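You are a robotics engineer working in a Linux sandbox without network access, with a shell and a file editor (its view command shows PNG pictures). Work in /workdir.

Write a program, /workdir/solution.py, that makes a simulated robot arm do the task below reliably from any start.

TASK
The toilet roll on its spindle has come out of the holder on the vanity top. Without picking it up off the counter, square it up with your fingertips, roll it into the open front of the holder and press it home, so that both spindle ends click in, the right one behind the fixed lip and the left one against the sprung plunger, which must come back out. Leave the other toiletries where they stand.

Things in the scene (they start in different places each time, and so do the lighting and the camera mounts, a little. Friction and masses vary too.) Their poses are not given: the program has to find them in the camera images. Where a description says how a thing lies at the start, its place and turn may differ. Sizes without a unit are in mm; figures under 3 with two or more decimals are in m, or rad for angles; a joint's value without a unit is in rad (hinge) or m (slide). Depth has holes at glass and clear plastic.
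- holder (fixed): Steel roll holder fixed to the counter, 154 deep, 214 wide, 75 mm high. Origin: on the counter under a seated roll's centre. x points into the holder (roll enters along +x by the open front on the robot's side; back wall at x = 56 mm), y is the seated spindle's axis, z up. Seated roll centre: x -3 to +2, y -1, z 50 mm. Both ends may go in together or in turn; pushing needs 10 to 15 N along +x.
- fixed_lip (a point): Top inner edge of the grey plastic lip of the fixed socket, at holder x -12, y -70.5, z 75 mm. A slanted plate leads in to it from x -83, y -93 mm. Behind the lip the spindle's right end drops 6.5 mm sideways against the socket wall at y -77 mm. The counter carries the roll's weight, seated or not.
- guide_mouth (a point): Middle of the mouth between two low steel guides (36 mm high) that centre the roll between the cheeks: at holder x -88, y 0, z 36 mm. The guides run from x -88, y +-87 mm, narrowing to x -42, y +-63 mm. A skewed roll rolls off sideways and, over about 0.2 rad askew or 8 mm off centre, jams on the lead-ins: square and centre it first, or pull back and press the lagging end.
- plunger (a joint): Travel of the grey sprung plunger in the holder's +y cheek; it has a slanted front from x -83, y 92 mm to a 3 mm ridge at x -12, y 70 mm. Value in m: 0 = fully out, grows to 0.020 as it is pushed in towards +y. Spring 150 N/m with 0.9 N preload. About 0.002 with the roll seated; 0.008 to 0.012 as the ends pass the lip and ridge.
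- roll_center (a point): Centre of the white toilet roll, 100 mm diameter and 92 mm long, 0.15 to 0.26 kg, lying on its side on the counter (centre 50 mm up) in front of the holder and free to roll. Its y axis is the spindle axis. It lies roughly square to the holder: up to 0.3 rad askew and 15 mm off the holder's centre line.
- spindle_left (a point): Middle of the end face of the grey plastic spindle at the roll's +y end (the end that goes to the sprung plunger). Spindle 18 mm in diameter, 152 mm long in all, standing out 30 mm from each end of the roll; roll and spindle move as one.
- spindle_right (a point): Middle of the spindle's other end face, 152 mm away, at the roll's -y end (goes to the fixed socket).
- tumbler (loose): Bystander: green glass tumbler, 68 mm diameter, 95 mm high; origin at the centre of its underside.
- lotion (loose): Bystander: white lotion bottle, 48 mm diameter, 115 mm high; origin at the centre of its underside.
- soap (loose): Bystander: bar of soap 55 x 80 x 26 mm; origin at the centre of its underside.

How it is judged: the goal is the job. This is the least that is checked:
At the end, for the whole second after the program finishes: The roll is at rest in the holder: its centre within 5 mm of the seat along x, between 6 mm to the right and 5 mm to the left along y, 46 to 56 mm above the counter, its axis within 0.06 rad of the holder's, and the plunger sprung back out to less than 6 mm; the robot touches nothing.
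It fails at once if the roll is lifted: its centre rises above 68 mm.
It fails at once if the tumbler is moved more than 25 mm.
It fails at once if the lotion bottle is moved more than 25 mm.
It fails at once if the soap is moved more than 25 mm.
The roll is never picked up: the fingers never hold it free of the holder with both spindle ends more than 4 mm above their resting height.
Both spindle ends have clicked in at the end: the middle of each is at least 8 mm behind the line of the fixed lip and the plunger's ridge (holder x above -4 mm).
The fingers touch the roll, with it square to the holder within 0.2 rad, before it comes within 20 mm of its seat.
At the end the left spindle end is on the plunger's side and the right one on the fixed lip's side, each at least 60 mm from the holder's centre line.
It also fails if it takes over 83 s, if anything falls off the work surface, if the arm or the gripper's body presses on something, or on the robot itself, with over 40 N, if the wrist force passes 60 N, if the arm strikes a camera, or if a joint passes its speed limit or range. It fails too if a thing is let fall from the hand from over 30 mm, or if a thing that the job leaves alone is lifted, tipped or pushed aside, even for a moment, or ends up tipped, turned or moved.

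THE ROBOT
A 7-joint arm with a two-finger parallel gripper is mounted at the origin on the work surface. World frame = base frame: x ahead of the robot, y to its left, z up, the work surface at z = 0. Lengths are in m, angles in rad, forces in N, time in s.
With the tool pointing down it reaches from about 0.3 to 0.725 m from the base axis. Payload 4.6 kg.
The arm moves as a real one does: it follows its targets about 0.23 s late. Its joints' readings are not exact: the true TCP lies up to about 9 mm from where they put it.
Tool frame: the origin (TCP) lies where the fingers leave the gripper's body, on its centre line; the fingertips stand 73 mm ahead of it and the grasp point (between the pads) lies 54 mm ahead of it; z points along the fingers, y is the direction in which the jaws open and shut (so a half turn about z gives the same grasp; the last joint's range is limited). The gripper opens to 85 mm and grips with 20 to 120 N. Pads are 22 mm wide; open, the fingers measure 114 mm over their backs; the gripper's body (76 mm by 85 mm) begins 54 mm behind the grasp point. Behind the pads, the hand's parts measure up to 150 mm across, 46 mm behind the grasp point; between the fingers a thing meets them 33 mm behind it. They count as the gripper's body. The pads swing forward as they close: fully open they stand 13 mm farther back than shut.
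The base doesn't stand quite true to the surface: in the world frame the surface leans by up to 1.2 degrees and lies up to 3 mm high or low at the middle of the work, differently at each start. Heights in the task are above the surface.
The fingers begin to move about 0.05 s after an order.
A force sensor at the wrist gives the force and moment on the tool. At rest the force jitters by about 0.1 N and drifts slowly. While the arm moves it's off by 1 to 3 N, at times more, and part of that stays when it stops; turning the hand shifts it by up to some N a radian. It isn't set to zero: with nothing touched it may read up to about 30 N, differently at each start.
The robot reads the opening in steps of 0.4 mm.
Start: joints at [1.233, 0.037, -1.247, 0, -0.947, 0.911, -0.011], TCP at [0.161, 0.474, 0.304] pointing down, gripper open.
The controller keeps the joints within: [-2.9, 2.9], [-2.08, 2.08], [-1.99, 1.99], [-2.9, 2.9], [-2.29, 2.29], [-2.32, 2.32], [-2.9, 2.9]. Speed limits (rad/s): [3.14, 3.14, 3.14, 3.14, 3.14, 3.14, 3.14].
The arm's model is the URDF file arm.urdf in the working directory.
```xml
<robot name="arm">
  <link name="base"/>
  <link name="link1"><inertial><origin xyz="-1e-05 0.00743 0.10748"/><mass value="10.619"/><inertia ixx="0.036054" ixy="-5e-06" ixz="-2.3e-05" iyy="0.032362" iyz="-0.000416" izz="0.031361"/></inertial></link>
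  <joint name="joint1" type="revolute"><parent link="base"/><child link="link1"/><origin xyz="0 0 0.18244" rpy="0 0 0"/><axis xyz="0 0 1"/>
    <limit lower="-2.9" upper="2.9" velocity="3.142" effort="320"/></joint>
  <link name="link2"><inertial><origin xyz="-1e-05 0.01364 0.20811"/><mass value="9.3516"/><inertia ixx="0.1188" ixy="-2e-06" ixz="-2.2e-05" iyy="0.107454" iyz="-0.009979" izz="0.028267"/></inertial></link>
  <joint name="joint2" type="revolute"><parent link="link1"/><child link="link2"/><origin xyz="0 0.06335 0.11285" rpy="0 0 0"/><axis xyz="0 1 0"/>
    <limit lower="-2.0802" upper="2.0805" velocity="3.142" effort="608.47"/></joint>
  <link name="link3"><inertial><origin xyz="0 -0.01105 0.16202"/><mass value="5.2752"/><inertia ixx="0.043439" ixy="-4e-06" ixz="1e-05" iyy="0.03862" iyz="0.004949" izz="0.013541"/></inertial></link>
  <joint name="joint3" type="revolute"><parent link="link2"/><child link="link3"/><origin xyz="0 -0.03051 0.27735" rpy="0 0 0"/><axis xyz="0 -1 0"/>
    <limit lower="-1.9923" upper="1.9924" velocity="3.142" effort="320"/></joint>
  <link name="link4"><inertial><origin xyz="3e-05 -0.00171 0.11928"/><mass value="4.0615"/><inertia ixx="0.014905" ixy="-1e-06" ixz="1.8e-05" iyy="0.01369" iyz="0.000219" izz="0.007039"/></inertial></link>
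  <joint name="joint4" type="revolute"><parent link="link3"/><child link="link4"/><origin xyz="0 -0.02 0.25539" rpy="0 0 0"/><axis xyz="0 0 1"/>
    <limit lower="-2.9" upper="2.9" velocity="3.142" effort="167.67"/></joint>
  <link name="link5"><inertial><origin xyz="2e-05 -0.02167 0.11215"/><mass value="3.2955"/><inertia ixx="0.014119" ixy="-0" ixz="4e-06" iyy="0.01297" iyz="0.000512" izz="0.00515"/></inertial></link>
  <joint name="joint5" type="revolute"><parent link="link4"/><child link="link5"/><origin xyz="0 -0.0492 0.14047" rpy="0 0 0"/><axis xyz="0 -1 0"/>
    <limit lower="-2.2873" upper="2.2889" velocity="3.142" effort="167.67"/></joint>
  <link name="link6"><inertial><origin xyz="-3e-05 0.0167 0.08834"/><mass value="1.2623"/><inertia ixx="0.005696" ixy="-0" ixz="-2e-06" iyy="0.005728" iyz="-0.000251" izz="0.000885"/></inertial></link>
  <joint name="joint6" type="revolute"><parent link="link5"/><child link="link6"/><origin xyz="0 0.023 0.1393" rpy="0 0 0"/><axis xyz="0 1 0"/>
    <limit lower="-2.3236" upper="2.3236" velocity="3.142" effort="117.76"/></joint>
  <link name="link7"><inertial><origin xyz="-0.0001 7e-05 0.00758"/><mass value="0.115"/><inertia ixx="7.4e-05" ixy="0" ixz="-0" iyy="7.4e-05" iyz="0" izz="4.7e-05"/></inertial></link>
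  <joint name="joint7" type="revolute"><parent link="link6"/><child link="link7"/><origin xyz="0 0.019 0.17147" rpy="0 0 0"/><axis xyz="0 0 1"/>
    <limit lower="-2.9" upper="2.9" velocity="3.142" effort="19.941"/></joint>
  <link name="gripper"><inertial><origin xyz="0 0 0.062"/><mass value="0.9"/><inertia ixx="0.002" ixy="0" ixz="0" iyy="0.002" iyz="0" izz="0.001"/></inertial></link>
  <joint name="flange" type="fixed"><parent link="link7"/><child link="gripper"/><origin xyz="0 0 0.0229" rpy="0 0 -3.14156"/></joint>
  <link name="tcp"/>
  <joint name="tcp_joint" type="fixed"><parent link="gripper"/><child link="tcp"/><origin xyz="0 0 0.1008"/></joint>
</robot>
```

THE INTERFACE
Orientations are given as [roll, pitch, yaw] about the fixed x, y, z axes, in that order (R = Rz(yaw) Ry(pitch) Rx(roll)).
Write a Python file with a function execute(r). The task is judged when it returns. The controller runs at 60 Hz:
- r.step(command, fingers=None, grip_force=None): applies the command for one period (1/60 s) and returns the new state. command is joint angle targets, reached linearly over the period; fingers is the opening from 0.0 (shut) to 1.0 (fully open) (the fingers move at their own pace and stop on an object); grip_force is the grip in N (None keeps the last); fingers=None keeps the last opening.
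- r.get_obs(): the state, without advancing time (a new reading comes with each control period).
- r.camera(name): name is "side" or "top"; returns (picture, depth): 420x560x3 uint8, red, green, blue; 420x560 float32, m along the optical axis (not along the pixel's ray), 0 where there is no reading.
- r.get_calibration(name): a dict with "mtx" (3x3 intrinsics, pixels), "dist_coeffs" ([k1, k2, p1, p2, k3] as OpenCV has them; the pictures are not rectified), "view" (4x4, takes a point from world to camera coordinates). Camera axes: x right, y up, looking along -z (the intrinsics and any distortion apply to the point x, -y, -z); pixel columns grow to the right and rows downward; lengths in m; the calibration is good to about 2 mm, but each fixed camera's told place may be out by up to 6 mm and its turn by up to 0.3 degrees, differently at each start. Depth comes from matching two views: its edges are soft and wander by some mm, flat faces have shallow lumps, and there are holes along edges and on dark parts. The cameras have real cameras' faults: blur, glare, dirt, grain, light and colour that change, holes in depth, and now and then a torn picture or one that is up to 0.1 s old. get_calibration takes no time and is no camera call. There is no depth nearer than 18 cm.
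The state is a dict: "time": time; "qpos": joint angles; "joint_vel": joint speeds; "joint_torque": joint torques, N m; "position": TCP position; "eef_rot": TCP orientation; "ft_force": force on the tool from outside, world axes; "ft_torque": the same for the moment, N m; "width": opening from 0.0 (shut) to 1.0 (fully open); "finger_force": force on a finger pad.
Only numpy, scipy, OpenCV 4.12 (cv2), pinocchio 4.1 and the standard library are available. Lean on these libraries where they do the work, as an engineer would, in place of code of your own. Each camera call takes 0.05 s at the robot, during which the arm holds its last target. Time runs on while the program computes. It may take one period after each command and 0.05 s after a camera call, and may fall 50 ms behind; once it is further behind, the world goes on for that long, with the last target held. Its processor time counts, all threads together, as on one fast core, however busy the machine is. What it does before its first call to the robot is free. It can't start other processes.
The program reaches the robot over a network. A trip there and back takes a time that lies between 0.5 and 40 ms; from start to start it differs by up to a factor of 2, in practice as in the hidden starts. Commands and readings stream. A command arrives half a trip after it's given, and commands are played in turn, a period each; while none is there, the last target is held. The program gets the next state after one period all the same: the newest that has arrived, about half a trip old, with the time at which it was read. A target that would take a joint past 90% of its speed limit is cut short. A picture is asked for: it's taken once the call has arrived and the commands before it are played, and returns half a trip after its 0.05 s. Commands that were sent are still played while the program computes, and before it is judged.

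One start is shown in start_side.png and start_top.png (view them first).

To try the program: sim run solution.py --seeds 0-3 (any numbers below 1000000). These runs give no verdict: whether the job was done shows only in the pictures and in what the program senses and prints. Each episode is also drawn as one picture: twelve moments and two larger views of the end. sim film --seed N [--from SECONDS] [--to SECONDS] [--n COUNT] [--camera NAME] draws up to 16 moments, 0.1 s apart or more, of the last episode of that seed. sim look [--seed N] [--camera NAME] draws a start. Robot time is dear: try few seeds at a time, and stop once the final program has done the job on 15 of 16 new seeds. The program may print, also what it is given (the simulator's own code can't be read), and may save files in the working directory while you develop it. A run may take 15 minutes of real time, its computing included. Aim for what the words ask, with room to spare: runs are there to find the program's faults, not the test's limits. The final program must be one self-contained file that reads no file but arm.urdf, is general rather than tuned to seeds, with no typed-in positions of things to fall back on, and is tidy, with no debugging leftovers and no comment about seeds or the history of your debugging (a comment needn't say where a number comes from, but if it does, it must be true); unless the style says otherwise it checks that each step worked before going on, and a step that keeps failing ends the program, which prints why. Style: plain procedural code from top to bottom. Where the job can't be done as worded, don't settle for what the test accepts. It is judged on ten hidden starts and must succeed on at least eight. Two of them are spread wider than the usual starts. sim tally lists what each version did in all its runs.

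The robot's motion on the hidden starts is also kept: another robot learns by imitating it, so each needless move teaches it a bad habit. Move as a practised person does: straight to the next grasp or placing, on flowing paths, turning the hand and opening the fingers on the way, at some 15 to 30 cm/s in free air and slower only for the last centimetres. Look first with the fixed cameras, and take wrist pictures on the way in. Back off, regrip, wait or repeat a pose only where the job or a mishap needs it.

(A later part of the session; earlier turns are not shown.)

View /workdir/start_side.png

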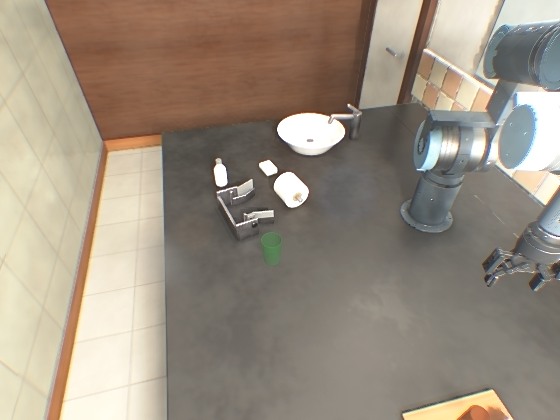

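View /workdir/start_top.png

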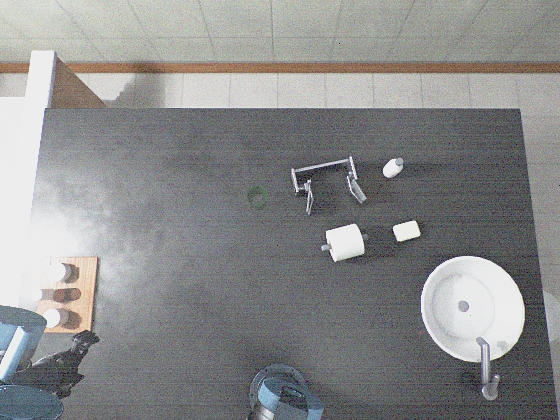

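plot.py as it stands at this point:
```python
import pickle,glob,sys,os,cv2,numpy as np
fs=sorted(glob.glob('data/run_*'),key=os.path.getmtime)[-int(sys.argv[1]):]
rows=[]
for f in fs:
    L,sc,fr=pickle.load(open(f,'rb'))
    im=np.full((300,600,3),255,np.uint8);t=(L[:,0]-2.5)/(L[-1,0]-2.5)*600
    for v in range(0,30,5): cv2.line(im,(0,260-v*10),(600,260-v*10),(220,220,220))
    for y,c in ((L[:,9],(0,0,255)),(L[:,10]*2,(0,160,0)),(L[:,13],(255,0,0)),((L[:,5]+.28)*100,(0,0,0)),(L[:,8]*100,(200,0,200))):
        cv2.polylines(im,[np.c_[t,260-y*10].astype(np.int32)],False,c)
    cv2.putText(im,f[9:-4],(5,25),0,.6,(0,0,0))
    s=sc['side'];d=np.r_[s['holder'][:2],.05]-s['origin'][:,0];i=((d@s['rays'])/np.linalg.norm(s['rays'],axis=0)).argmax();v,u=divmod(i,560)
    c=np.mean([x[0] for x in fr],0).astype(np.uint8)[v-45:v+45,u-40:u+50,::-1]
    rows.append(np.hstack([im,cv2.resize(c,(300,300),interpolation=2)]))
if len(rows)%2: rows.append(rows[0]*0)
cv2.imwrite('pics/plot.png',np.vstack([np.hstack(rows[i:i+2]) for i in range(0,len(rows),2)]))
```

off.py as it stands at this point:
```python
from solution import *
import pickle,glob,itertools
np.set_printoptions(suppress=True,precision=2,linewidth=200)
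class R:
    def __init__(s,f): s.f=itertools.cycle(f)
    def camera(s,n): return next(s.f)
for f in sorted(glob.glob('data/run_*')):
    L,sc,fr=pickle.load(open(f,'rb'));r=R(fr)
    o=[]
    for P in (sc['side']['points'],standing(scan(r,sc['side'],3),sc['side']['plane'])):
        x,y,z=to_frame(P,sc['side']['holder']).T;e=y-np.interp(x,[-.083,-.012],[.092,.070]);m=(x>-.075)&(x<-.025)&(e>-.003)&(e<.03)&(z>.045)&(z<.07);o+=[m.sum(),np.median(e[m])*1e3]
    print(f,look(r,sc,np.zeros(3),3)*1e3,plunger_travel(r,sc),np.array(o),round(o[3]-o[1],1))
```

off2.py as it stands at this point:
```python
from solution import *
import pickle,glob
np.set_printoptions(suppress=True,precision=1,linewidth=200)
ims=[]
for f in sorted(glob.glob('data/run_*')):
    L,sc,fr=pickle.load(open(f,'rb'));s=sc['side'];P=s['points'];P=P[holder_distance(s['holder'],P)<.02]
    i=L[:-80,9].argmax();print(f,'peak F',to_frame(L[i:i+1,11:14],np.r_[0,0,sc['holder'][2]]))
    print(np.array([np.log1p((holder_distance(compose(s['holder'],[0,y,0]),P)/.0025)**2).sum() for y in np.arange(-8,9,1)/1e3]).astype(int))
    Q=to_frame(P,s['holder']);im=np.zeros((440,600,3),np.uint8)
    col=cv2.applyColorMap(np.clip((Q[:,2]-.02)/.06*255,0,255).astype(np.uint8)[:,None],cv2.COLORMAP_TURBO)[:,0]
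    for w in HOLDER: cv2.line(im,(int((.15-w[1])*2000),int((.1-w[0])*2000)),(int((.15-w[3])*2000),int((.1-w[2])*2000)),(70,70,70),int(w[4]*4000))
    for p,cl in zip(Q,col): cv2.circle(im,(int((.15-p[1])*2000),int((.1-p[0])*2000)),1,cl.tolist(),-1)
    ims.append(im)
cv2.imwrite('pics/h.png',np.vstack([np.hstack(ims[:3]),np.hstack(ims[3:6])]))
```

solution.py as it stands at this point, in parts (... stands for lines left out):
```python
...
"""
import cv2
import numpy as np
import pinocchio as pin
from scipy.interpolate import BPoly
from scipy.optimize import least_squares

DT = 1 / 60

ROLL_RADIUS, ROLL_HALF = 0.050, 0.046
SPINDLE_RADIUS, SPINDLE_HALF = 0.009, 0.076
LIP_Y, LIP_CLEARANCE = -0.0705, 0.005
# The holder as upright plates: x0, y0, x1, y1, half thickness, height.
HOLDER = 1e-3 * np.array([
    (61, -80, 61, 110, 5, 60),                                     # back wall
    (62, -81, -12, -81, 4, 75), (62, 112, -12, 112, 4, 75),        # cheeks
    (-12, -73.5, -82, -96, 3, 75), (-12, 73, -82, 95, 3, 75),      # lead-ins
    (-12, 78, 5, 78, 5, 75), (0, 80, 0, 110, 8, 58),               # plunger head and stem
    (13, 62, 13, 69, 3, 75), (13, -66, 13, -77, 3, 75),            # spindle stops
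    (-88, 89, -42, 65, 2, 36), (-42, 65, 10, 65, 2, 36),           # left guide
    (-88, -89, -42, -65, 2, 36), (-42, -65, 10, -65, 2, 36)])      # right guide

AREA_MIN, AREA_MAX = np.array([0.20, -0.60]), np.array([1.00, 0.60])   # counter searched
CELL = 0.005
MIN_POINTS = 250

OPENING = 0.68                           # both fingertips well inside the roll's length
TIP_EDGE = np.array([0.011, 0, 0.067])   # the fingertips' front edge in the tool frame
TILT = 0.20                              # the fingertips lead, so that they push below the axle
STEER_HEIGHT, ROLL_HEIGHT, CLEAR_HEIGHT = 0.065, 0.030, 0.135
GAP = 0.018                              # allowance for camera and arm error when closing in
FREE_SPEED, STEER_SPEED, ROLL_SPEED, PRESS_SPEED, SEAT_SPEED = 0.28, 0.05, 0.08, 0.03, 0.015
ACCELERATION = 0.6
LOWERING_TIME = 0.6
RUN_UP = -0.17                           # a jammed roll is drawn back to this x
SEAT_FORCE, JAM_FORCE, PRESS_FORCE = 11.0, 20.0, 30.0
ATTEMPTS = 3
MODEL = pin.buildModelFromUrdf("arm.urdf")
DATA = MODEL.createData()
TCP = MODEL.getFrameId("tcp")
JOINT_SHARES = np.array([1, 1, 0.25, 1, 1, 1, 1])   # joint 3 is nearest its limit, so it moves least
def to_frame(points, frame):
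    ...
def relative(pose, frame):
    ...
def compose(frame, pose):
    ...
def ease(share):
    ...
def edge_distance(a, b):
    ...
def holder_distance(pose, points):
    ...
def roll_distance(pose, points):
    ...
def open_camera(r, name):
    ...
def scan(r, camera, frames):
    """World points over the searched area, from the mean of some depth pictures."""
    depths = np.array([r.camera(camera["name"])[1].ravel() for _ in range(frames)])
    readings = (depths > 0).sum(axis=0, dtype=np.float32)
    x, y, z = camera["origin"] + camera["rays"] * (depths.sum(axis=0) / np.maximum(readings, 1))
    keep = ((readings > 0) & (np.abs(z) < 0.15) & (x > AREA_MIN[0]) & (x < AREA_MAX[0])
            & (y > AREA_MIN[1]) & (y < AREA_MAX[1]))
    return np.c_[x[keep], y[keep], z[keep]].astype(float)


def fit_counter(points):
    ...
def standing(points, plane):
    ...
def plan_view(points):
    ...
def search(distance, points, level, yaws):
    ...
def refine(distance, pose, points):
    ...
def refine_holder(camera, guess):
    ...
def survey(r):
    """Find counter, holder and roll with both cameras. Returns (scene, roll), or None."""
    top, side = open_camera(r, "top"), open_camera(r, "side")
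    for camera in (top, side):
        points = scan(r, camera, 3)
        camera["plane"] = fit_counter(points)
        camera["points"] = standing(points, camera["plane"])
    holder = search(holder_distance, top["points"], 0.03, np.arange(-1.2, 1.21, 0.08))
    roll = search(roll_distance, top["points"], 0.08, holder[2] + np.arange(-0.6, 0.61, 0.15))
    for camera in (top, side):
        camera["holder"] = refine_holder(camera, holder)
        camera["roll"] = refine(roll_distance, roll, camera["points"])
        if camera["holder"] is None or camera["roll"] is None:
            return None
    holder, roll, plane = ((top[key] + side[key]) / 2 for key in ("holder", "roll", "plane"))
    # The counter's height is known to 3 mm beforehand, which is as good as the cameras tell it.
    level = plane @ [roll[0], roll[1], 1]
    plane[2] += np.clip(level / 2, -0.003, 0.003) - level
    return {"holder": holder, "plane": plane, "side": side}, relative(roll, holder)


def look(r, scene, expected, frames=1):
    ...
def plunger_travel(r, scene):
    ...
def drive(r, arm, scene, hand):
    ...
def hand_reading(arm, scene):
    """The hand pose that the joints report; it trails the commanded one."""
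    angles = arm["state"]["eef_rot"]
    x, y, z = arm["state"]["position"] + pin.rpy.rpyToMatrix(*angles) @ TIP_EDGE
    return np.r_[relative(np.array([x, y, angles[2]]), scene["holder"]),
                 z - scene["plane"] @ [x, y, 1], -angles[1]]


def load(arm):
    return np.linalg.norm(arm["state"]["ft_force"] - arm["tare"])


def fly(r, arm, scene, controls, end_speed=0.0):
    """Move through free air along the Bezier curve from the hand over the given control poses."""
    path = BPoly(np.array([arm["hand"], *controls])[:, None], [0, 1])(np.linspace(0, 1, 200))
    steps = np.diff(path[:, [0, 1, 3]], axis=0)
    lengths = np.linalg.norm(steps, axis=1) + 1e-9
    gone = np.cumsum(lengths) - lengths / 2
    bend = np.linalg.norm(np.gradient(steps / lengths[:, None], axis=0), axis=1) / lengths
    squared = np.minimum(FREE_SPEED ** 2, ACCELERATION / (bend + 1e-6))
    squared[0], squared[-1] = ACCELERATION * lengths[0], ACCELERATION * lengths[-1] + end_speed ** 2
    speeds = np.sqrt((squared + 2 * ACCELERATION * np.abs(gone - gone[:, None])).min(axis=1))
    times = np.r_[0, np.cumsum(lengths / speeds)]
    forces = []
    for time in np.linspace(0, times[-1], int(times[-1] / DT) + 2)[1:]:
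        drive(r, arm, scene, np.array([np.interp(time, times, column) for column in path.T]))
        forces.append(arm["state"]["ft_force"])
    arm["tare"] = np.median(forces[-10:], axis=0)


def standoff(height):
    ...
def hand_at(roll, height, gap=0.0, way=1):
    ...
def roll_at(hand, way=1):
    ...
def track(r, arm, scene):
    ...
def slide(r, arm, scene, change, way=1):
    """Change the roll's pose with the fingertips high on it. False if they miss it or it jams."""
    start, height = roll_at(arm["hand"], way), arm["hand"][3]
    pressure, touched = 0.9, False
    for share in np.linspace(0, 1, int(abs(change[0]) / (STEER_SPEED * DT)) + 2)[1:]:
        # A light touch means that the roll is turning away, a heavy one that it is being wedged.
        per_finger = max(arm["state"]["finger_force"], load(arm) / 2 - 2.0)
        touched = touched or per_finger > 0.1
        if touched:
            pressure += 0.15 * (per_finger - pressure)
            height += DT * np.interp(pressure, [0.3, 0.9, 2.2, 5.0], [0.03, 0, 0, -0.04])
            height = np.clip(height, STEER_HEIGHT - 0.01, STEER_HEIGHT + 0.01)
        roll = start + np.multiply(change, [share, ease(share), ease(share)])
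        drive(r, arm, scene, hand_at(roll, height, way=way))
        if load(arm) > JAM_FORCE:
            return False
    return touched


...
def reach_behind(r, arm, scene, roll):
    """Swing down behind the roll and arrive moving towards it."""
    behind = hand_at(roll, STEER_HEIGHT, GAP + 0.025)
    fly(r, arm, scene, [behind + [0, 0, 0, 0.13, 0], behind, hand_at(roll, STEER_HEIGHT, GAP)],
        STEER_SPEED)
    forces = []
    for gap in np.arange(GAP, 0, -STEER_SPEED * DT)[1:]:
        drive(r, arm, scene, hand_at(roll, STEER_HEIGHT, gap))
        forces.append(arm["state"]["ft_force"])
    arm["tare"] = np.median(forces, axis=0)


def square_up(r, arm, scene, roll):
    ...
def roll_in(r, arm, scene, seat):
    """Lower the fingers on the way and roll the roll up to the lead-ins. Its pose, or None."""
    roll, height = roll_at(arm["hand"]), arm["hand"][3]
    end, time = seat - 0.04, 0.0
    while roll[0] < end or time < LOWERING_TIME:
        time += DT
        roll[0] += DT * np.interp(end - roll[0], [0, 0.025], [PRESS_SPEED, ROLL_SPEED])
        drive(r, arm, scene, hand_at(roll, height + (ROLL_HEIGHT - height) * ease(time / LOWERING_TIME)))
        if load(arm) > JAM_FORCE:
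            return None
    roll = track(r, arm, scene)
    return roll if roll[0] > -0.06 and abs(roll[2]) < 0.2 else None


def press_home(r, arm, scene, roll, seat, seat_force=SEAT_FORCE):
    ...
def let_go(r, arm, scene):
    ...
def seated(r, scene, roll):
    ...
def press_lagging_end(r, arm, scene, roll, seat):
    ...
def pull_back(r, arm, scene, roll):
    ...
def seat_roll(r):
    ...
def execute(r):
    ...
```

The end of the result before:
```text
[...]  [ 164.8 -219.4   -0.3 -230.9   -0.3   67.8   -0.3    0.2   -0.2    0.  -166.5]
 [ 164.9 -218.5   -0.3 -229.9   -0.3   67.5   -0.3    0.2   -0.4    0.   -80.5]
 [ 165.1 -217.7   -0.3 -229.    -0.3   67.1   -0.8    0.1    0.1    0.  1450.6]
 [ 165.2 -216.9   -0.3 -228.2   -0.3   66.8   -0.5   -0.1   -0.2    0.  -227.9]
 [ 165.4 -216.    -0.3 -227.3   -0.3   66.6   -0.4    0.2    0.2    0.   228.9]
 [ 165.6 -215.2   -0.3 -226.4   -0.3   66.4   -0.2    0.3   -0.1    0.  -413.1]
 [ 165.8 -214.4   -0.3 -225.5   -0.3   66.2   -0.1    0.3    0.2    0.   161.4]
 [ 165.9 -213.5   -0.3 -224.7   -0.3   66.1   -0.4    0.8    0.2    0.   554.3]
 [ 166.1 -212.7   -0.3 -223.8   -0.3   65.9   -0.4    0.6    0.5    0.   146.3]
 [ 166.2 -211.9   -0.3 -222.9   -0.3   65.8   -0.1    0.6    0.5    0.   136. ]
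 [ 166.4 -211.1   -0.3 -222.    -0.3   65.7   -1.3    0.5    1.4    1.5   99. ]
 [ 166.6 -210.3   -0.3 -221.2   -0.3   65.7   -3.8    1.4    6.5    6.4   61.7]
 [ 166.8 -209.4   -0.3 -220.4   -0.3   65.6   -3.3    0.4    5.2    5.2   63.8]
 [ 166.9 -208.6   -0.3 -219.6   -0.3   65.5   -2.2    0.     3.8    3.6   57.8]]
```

```bash
cd /workdir; cat > hv2.py <<'E'
from solution import *
import pickle,glob
np.set_printoptions(suppress=True,precision=1,linewidth=200)
def wd(o,T,W):
    T=T-o;rad=np.hypot(T[:,:1],T[:,1:2])
    return edge_distance(rad-W[:,0],np.maximum(W[:,1]-T[:,2:],T[:,2:]-W[:,2])).min(1)
W=np.array([(.031,-.242,-.09),(.038,-.105,-.04)])
A=[];B=[]
for f in sorted(glob.glob('data/run_*')):
    L,sc,fr=pickle.load(open(f,'rb'));s=sc['side'];out=[]
    q=L[-1,15:22];pin.framesForwardKinematics(MODEL,DATA,q);Rm=DATA.oMf[TCP].rotation.copy();R6=DATA.oMi[6].rotation.copy()
    h=L[-1,1:5];x,y,yaw=compose(s['holder'],h);p=np.array([x,y,h[3]+s['plane']@[x,y,1]])-Rm@TIP_EDGE
    for k in range(3):
        D=fr[k][1].ravel();P=(s['origin']+s['rays']*D).T[D>0]
        T0=(P-p)@Rm;T=T0[(np.hypot(T0[:,0],T0[:,1])<.06)&(T0[:,2]<-.06)&(T0[:,2]>-.265)]
        o=least_squares(wd,np.zeros(3),args=(T,W),loss='cauchy',f_scale=.0025).x
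        zs=np.arange(-.02,.0201,.001);c=np.array([np.minimum(wd(np.r_[o[:2],z],T,W)**2,.004**2).sum() for z in zs])
        out+=[*o*1e3,zs[c.argmin()]*1e3]
    print(f[9:-4].ljust(9),len(T),np.array(out),round((s['plane']-sc['plane'])@[x,y,1]*1e3,1))
    T=T0-o;T=T[(np.hypot(T[:,0],T[:,1])<.09)&(T[:,2]<.0)&(T[:,2]>-.39)];A.append(T);B.append(T@Rm.T@R6)
A=np.vstack(A);B=np.vstack(B);ims=[]
for u in(np.hypot(A[:,0],A[:,1]),B[:,0],B[:,1],A[:,1]):
    H=np.histogram2d(A[:,2],u,[400,200],[[-.4,0],[-.1,.1]])[0];im=np.clip(np.sqrt(H)*60,0,255).astype(np.uint8);im[::50]|=70;im[:,::20]|=50
    ims.append(cv2.resize(im,None,fx=2,fy=2,interpolation=0))
cv2.imwrite('pics/h.png',np.hstack(ims))
for z in np.arange(-.25,-.04,.01): m=(A[:,2]>z)&(A[:,2]<z+.01);print(round(z,3),np.median(np.hypot(A[m,0],A[m,1])).round(4),end='; ')
E
python hv2.py
```

View /workdir/pics/h.png

```text
631_41    1339 [ 5.6  4.4 -1.2  0.   4.5  4.5 -1.5  0.   3.8  4.1 -2.2 -1. ] 2.8
643_60    1436 [ 4.3 -7.1  2.9  4.   4.  -7.4  2.3  4.   4.1 -7.8  2.3  4. ] 4.8
658_-9    1256 [11.4 -2.   0.5  2.  10.2 -1.9  0.5  2.   9.4 -2.2 -0.3  1. ] -9.1
664_210   1575 [ 5.2  0.1 -0.3  0.   3.9 -0.3 -0.3  0.   3.4 -0.5 -1.5 -1. ] 0.5
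665_207   1619 [ 5.  -3.6  0.5  1.   4.3 -2.9 -0.7  0.   3.8 -3.  -1.2 -1. ] 0.5
669_-3    1344 [ 5.9 -3.2 -2.5 -2.   5.6 -3.3 -1.7 -1.   5.3 -2.8 -2.1 -2. ] 0.3
672_132   1474 [ 7.1 -2.5  1.8  2.   5.5 -1.6  0.6  2.   5.6 -1.8  0.8  2. ] 1.7
673_-60   1270 [ 8.7 -0.6 -4.3 -3.   9.1 -0.1 -4.1 -3.   7.6 -0.  -5.  -3. ] -0.5
681_-122  1139 [ 5.3 -4.2  0.1  2.   5.4 -4.4 -0.8  1.   5.1 -4.  -1.3  0. ] 3.9
686_1     1344 [ 5.3 -1.8  3.1  4.   3.8 -1.   2.   4.   3.5 -1.3  1.9  3. ] 0.7
698_127   1491 [ 8.  -5.8 -0.7  0.   6.6 -5.7 -1.1 -1.   6.2 -5.5 -1.1  0. ] 1.8
699_160   1480 [ 5.1 -7.7 -1.8 -1.   5.8 -7.1 -1.9 -1.   5.2 -7.3 -1.9 -1. ] 1.9
700_-61   1249 [ 9.4 -4.1 -0.2  1.   8.5 -4.2 -1.1  1.   8.4 -4.  -0.5  1. ] -2.5
700_-62   1217 [12.7 -3.5  1.7  3.  10.6 -3.8 -0.2  2.  10.6 -3.7 -0.2  1. ] -2.5
702_-29   1298 [ 7.1 -2.1 -1.8  1.   5.1 -2.7 -1.6 -1.   5.7 -2.5 -0.9  1. ] 2.0
717_-11   1291 [ 5.9 -2.   0.2  1.   6.  -1.3 -0.6  1.   4.5 -1.9 -0.2  1. ] -2.9
-0.25 0.0225; -0.24 0.0294; -0.23 0.0311; -0.22 0.0319; -0.21 0.0317; -0.2 0.0314; -0.19 0.0317; -0.18 0.0318; -0.17 0.0315; -0.16 0.0315; -0.15 0.0315; -0.14 0.0313; -0.13 0.0289; -0.12 0.0282; -0.11 0.0326; -0.1 0.0372; -0.09 0.0376; -0.08 0.0376; -0.07 0.0368; -0.06 0.0349; -0.05 0.0383;
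```

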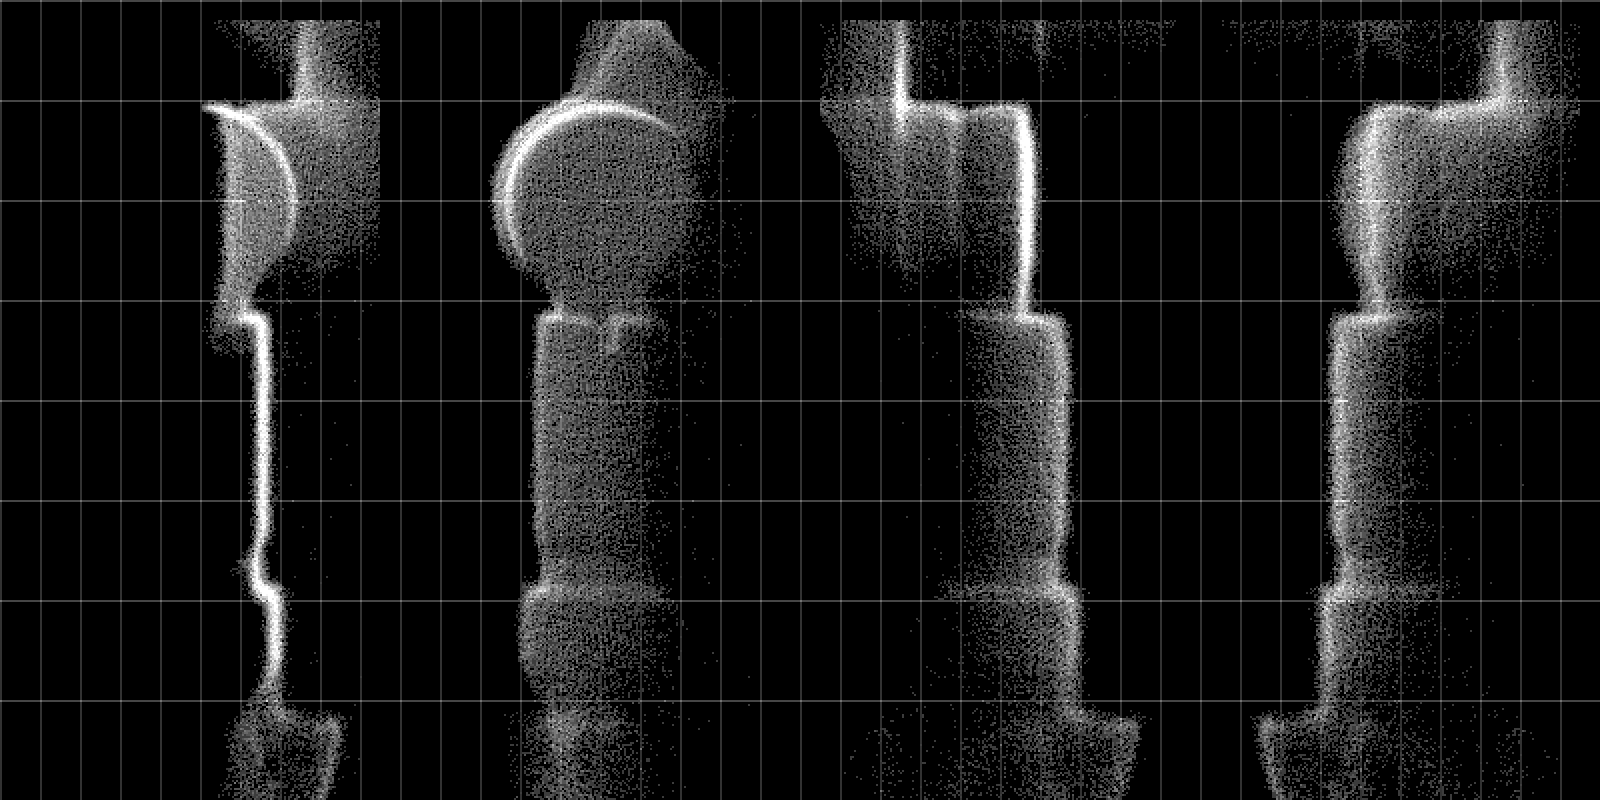

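```bash
cd /workdir; cat > ra.py <<'E'
from solution import *
import pickle,glob
dz={'631_41':2.2,'643_60':-2,'658_-9':1,'664_210':1.2,'665_207':1,'669_-3':3.2,'672_132':-.3,'673_-60':6.1,'681_-122':1.4,'686_1':-1.8,'698_127':2.3,'699_160':3,'700_-61':1.7,'700_-62':2,'702_-29':2.2,'717_-11':1}
for f in sorted(glob.glob('data/run_*')):
    L,sc,fr=pickle.load(open(f,'rb'));i=(L[:,10]>.1).argmax()
    F=to_frame(L[:,11:14],np.r_[0,0,sc['holder'][2]]);F=F[i+1:i+45]-F[i-15:i-1].mean(0);m=F.mean(0)
    z=L[i:i+45,8].mean()*1e3+dz[f[9:-4]]
    print(f[9:-4].ljust(9),'z %.1f geom %.2f meas %.2f Fz %.1f 2ff %.1f spike %.1f mu(W=2) %.2f'%(z,np.sqrt(2500-(z-50)**2)/z,-m[0]/m[2],m[2],2*L[i+1:i+45,10].mean(),2*L[i:i+6,10].max(),-m[0]/(m[2]+2)))
E
python ra.py
```

```text
631_41    z 76.1 geom 0.56 meas 0.43 Fz 5.1 2ff 4.8 spike 4.9 mu(W=2) 0.31
643_60    z 63.1 geom 0.76 meas 0.51 Fz 4.0 2ff 3.3 spike 4.3 mu(W=2) 0.34
658_-9    z 75.0 geom 0.58 meas 0.48 Fz 5.6 2ff 5.3 spike 5.5 mu(W=2) 0.35
664_210   z 75.2 geom 0.57 meas 0.40 Fz 4.3 2ff 4.4 spike 5.6 mu(W=2) 0.27
665_207   z 74.9 geom 0.58 meas 0.41 Fz 4.0 2ff 4.1 spike 5.8 mu(W=2) 0.28
669_-3    z 68.3 geom 0.68 meas 0.71 Fz 2.6 2ff 2.8 spike 3.2 mu(W=2) 0.40
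672_132   z 64.8 geom 0.74 meas 0.98 Fz 2.1 2ff 2.1 spike 3.3 mu(W=2) 0.50
673_-60   z 71.2 geom 0.64 meas 0.38 Fz 2.7 2ff 2.8 spike 12.8 mu(W=2) 0.22
681_-122  z 75.6 geom 0.57 meas 0.41 Fz 4.2 2ff 3.9 spike 4.4 mu(W=2) 0.28
686_1     z 71.2 geom 0.64 meas 0.60 Fz 7.3 2ff 7.3 spike 11.1 mu(W=2) 0.47
698_127   z 67.4 geom 0.70 meas 0.68 Fz 3.4 2ff 3.6 spike 4.1 mu(W=2) 0.43
699_160   z 67.8 geom 0.69 meas 0.61 Fz 5.7 2ff 5.5 spike 6.5 mu(W=2) 0.45
700_-61   z 66.8 geom 0.70 meas 0.83 Fz 2.5 2ff 2.5 spike 3.4 mu(W=2) 0.46
700_-62   z 76.1 geom 0.56 meas 0.59 Fz 2.6 2ff 2.3 spike 5.4 mu(W=2) 0.33
702_-29   z 67.6 geom 0.69 meas 1.10 Fz 1.2 2ff 1.7 spike 2.3 mu(W=2) 0.41
717_-11   z 67.7 geom 0.69 meas 0.97 Fz 1.0 2ff 1.4 spike 1.5 mu(W=2) 0.32
```

```bash
cd /workdir; python - <<'E'
s=open('solution.py').read()
def rep(a,b,n=1):
    global s
    assert s.count(a)==n,(a,s.count(a))
    s=s.replace(a,b)
rep("0.065, 0.030","0.063, 0.030")
rep("(np.abs(z) < 0.15)","(z > -0.05) & (z < 0.45)")
rep("AREA_MIN, AREA_MAX =","""# The wrist as cylinders about the tool's z axis: radius, from z, to z.
WRIST = 1e-3 * np.array([(31.5, -242, -128), (28, -140, -90), (37.6, -105, -40)])

AREA_MIN, AREA_MAX =""")
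s=s.replace("# right guide\n\n# The wrist","# right guide\n# The wrist")
rep('''

# Seeing
''','''

def wrist_distance(shift, points):
    x, y, z = np.hsplit(points - shift, 3)
    return edge_distance(np.hypot(x, y) - WRIST[:, 0], np.maximum(WRIST[:, 1] - z, z - WRIST[:, 2])).min(axis=1)


# Seeing
''')
rep('''

# Moving
''','''

def tool_error(r, scene):
    """Where the side camera sees the tool, less where the joints put it, in world axes."""
    for _ in range(ATTEMPTS):
        before, points, after = r.get_obs(), scan(r, scene["side"], 1), r.get_obs()
        late = CAMERA_TIME / max(after["time"] - before["time"], CAMERA_TIME)
        rotation = pin.rpy.rpyToMatrix(*before["eef_rot"])
        points = (points - late * before["position"] - (1 - late) * after["position"]) @ rotation
        points = points[(np.hypot(*points[:, :2].T) < 0.06) & (points[:, 2] > -0.265) & (points[:, 2] < -0.07)]
        if len(points) < MIN_POINTS:
            continue
        fits = [least_squares(wrist_distance, [0, 0, z], args=(points,), loss="cauchy", f_scale=0.002,
                              ftol=1e-3, max_nfev=20) for z in (-0.008, 0.008)]
        fit = min(fits, key=lambda fit: fit.cost)
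        if (np.abs(fit.fun) < 0.004).mean() > 0.6 and np.linalg.norm(fit.x) < 0.03:
            return rotation @ fit.x
    raise RuntimeError("the side camera cannot make out the wrist")


# Moving
''')
rep('''    holder, roll, plane = ((top[key] + side[key]) / 2 for key in ("holder", "roll", "plane"))
    # The counter's height is known to 3 mm beforehand, which is as good as the cameras tell it.
    level = plane @ [roll[0], roll[1], 1]
    plane[2] += np.clip(level / 2, -0.003, 0.003) - level
''','''    holder, roll, plane = ((top[key] + side[key]) / 2 for key in ("holder", "roll", "plane"))
''')
rep('''def load(arm):''','''def align_to_camera(r, arm, scene):
    """Shift holder and counter to where the arm's joints would find them."""
    side, error = scene["side"], tool_error(r, scene)
    place = compose(scene["holder"], arm["hand"])
    spot = np.r_[place[:2], 1]
    z = arm["hand"][3] + scene["plane"] @ spot
    # Anchored at the roll, so that the fingers meet it where the side camera sees it.
    anchor = np.r_[side["roll"][:2] - error[:2], scene["roll"][2]]
    scene["holder"] = scene["holder"] + anchor - scene["roll"]
    scene["roll"], scene["plane"] = anchor, side["plane"] - [0, 0, error[2]]
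    arm["hand"] = np.r_[relative(place, scene["holder"]), z - scene["plane"] @ spot, arm["hand"][4]]


def load(arm):''')
rep('{"holder": holder, "plane"','{"holder": holder, "roll": roll, "plane"')
rep('''def fly(''','''def jammed(r, arm, scene):
    """Whether the load is too high. If so the target, which runs ahead of the arm, is drawn back."""
    if load(arm) < JAM_FORCE:
        return False
    for hand in np.linspace(arm["hand"], hand_reading(arm, scene) - [0.005, 0, 0, 0, 0], 7)[1:]:
        drive(r, arm, scene, hand)
    return True


def fly(''')
rep("        if load(arm) > JAM_FORCE:\n","        if jammed(r, arm, scene):\n",2)
rep("STEER_HEIGHT - 0.01, STEER_HEIGHT + 0.01","STEER_HEIGHT - 0.008, STEER_HEIGHT + 0.009")
i=s.index('    forces = []\n    for gap');j=s.index('    arm["tare"] = np.median(forces, axis')
s=s[:i]+'''    align_to_camera(r, arm, scene)
    start, goal = arm["hand"], hand_at(roll, STEER_HEIGHT)
    forces = []
    for hand in np.linspace(start, goal, int(max(goal[0] - start[0], 0.01) / (STEER_SPEED * DT)) + 2)[1:]:
        drive(r, arm, scene, hand)
        forces.append(arm["state"]["ft_force"])
'''+s[j:]
rep("DT = 1 / 60\n","DT = 1 / 60\nCAMERA_TIME = 0.05\n")
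rep("GAP = 0.018 ","GAP = 0.020 ")
open('solution.py','w').write(s)
d=open('dbg.txt').read().replace("('look','track')","('look','tool_error')").replace("'plunger_travel')","'plunger_travel','tool_error')")
open('dbg.txt','w').write(d)
E
cat solution.py dbg.txt > dev.py; sim run dev.py --seeds 3,10,0,7,4,9 | grep -v -e picture -e let_go; python plot.py 6
```

View /workdir/pics/plot.png

```text
seed 3: ran (10.31 s, 0.18 s of it while the program computed)
  peaks (forces smoothed over 0.04 s; joint_speed as a share of its limit): {'wrist_N': 15.93, 'joint_speed': 0.27}
  printed:
    0.50 survey (array([673.4, -60.2,  45.3]), array([-207.2,   -2.6, -210.8]))
    3.20 tool_error [5.4 4.1 5.1]
    4.55 look [-169.9   -0.8  -23.4]
    4.55 square_up [-0.2 -0.   0. ] hand [-206.6    0.     0.    66.9] ffmax 1.9 ffend 0.7 load 4.9
    6.28 look [-41.9  -0.9 -21.3]
    6.28 roll_in [-0. -0. -0.] hand [-87.1   0.    0.   30. ] ffmax 1.3 ffend 0.0 load 4.1
    8.01 press_home None hand [-43.4   6.5   0.   30. ] ffmax 5.4 ffend 4.0 load 11.6
    8.75 look [  1.8  -0.7 -32. ]
    8.85 plunger_travel 0.0018052428639756951
    The roll is seated in the holder.
seed 10: ran (9.87 s, 0.11 s of it while the program computed)
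  peaks (forces smoothed over 0.04 s; joint_speed as a share of its limit): {'wrist_N': 14.86, 'joint_speed': 0.2}
  printed:
    0.42 survey (array([ 643.2,   60.1, -212.1]), array([-192.5,  -11.6,  209.3]))
    2.64 tool_error [ 3.4 11.7  8.4]
    4.61 look [-125.1   -1.2  -24.9]
    4.61 square_up [-0.1 -0.  -0. ] hand [-165.   -0.    0.   63.] ffmax 1.3 ffend 1.0 load 4.3
    5.77 look [-43.3  -1.1  35.6]
    5.77 roll_in [-0. -0.  0.] hand [-89.4  -0.    0.   30. ] ffmax 1.0 ffend 0.0 load 3.7
    7.57 press_home None hand [-44.8   6.8   0.   30. ] ffmax 5.1 ffend 3.6 load 11.4
    8.31 look [  2.2  -1.2 -21.3]
    8.41 plunger_travel 0.002251320130677234
    The roll is seated in the holder.
seed 0: ran (9.7 s, 0.19 s of it while the program computed)
  peaks (forces smoothed over 0.04 s; joint_speed as a share of its limit): {'wrist_N': 14.95, 'joint_speed': 0.19}
  printed:
    0.51 survey (array([ 716.9,  -11.5, -302.4]), array([-182. ,   10.4,  137.3]))
    2.95 tool_error [ 2.2  0.4 -0.4]
    4.22 look [-150.8    2.8   10. ]
    4.22 square_up [-0.1  0.  -0. ] hand [-183.7    0.     0.    72. ] ffmax 0.7 ffend 0.6 load 2.5
    5.70 look [-48.3  -1.3 -20.6]
    5.70 roll_in [-0. -0. -0.] hand [-85.3   0.    0.   30. ] ffmax 0.9 ffend 0.0 load 3.1
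    7.38 press_home None hand [-42.7   6.9   0.   30. ] ffmax 5.3 ffend 3.8 load 11.1
    8.13 look [ 1.3 -1.1 15.4]
    8.23 plunger_travel 0.001502963841899782
    The roll is seated in the holder.
seed 7: ran (9.89 s, 0.16 s of it while the program computed)
  peaks (forces smoothed over 0.04 s; joint_speed as a share of its limit): {'wrist_N': 13.83, 'joint_speed': 0.24}
  printed:
    0.47 survey (array([ 702.9,  -29.7, -157.7]), array([-199.3,   11.1,  195.8]))
    3.01 tool_error [5.  3.5 4.6]
    4.37 look [-163.6    4.2   -5.1]
    4.37 square_up [-0.2  0.  -0. ] hand [-198.5    0.     0.    69.7] ffmax 1.1 ffend 0.7 load 3.0
    6.00 look [-43.2   2.  -16.7]
    6.00 roll_in [-0.  0. -0.] hand [-86.5   0.    0.   30. ] ffmax 1.0 ffend 0.0 load 3.6
    7.58 press_home None hand [-45.2   4.    0.   30. ] ffmax 4.1 ffend 2.8 load 11.1
    8.32 look [  1.8  -1.2 -13.1]
    8.43 plunger_travel 0.0020023833090424895
    The roll is seated in the holder.
seed 4: ran (9.46 s, 0.12 s of it while the program computed)
  peaks (forces smoothed over 0.04 s; joint_speed as a share of its limit): {'wrist_N': 16.4, 'joint_speed': 0.18}
  printed:
    0.43 survey (array([ 686.6,    2. , -257.9]), array([-189.5,   -5.3, -184.6]))
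    2.77 tool_error [ 3.5 -2.  -1.9]
    4.11 look [-159.6   -0.1  -49.6]
    4.11 square_up [-0.1  0.  -0. ] hand [-191.7    0.     0.    63. ] ffmax 2.5 ffend 2.0 load 6.1
    5.69 look [-39.7  -1.2 -26.4]
    5.69 roll_in [-0. -0. -0.] hand [-81.5   0.    0.   30. ] ffmax 2.3 ffend 0.0 load 5.4
    7.16 press_home None hand [-42.1   6.8   0.   30. ] ffmax 5.9 ffend 4.2 load 11.4
    7.90 look [  0.9  -1.4 -18.7]
    8.00 plunger_travel 0.001886543753776393
    The roll is seated in the holder.
seed 9: ran (9.98 s, 0.09 s of it while the program computed)
  peaks (forces smoothed over 0.04 s; joint_speed as a share of its limit): {'wrist_N': 14.34, 'joint_speed': 0.31}
  printed:
    0.41 survey (array([658.5,  -9.5, 168.8]), array([-185.2,   12.7,  238.6]))
    3.13 tool_error [ 2.2  0.6 -6.1]
    4.47 look [-145.9    3.7    5.5]
    4.47 square_up [-0.1  0.  -0. ] hand [-184.1    0.     0.    63. ] ffmax 1.2 ffend 1.1 load 3.4
    5.89 look [-42.9   1.2  15.6]
    5.89 roll_in [-0.  0.  0.] hand [-87.4   0.    0.   30. ] ffmax 1.4 ffend 0.0 load 4.1
    7.67 press_home None hand [-43.    4.6   0.   30. ] ffmax 4.6 ffend 3.4 load 11.4
    8.42 look [  2.9  -1.2 -21.6]
    8.53 plunger_travel 0.0026877448563477763
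    The roll is seated in the holder.
6 run
```

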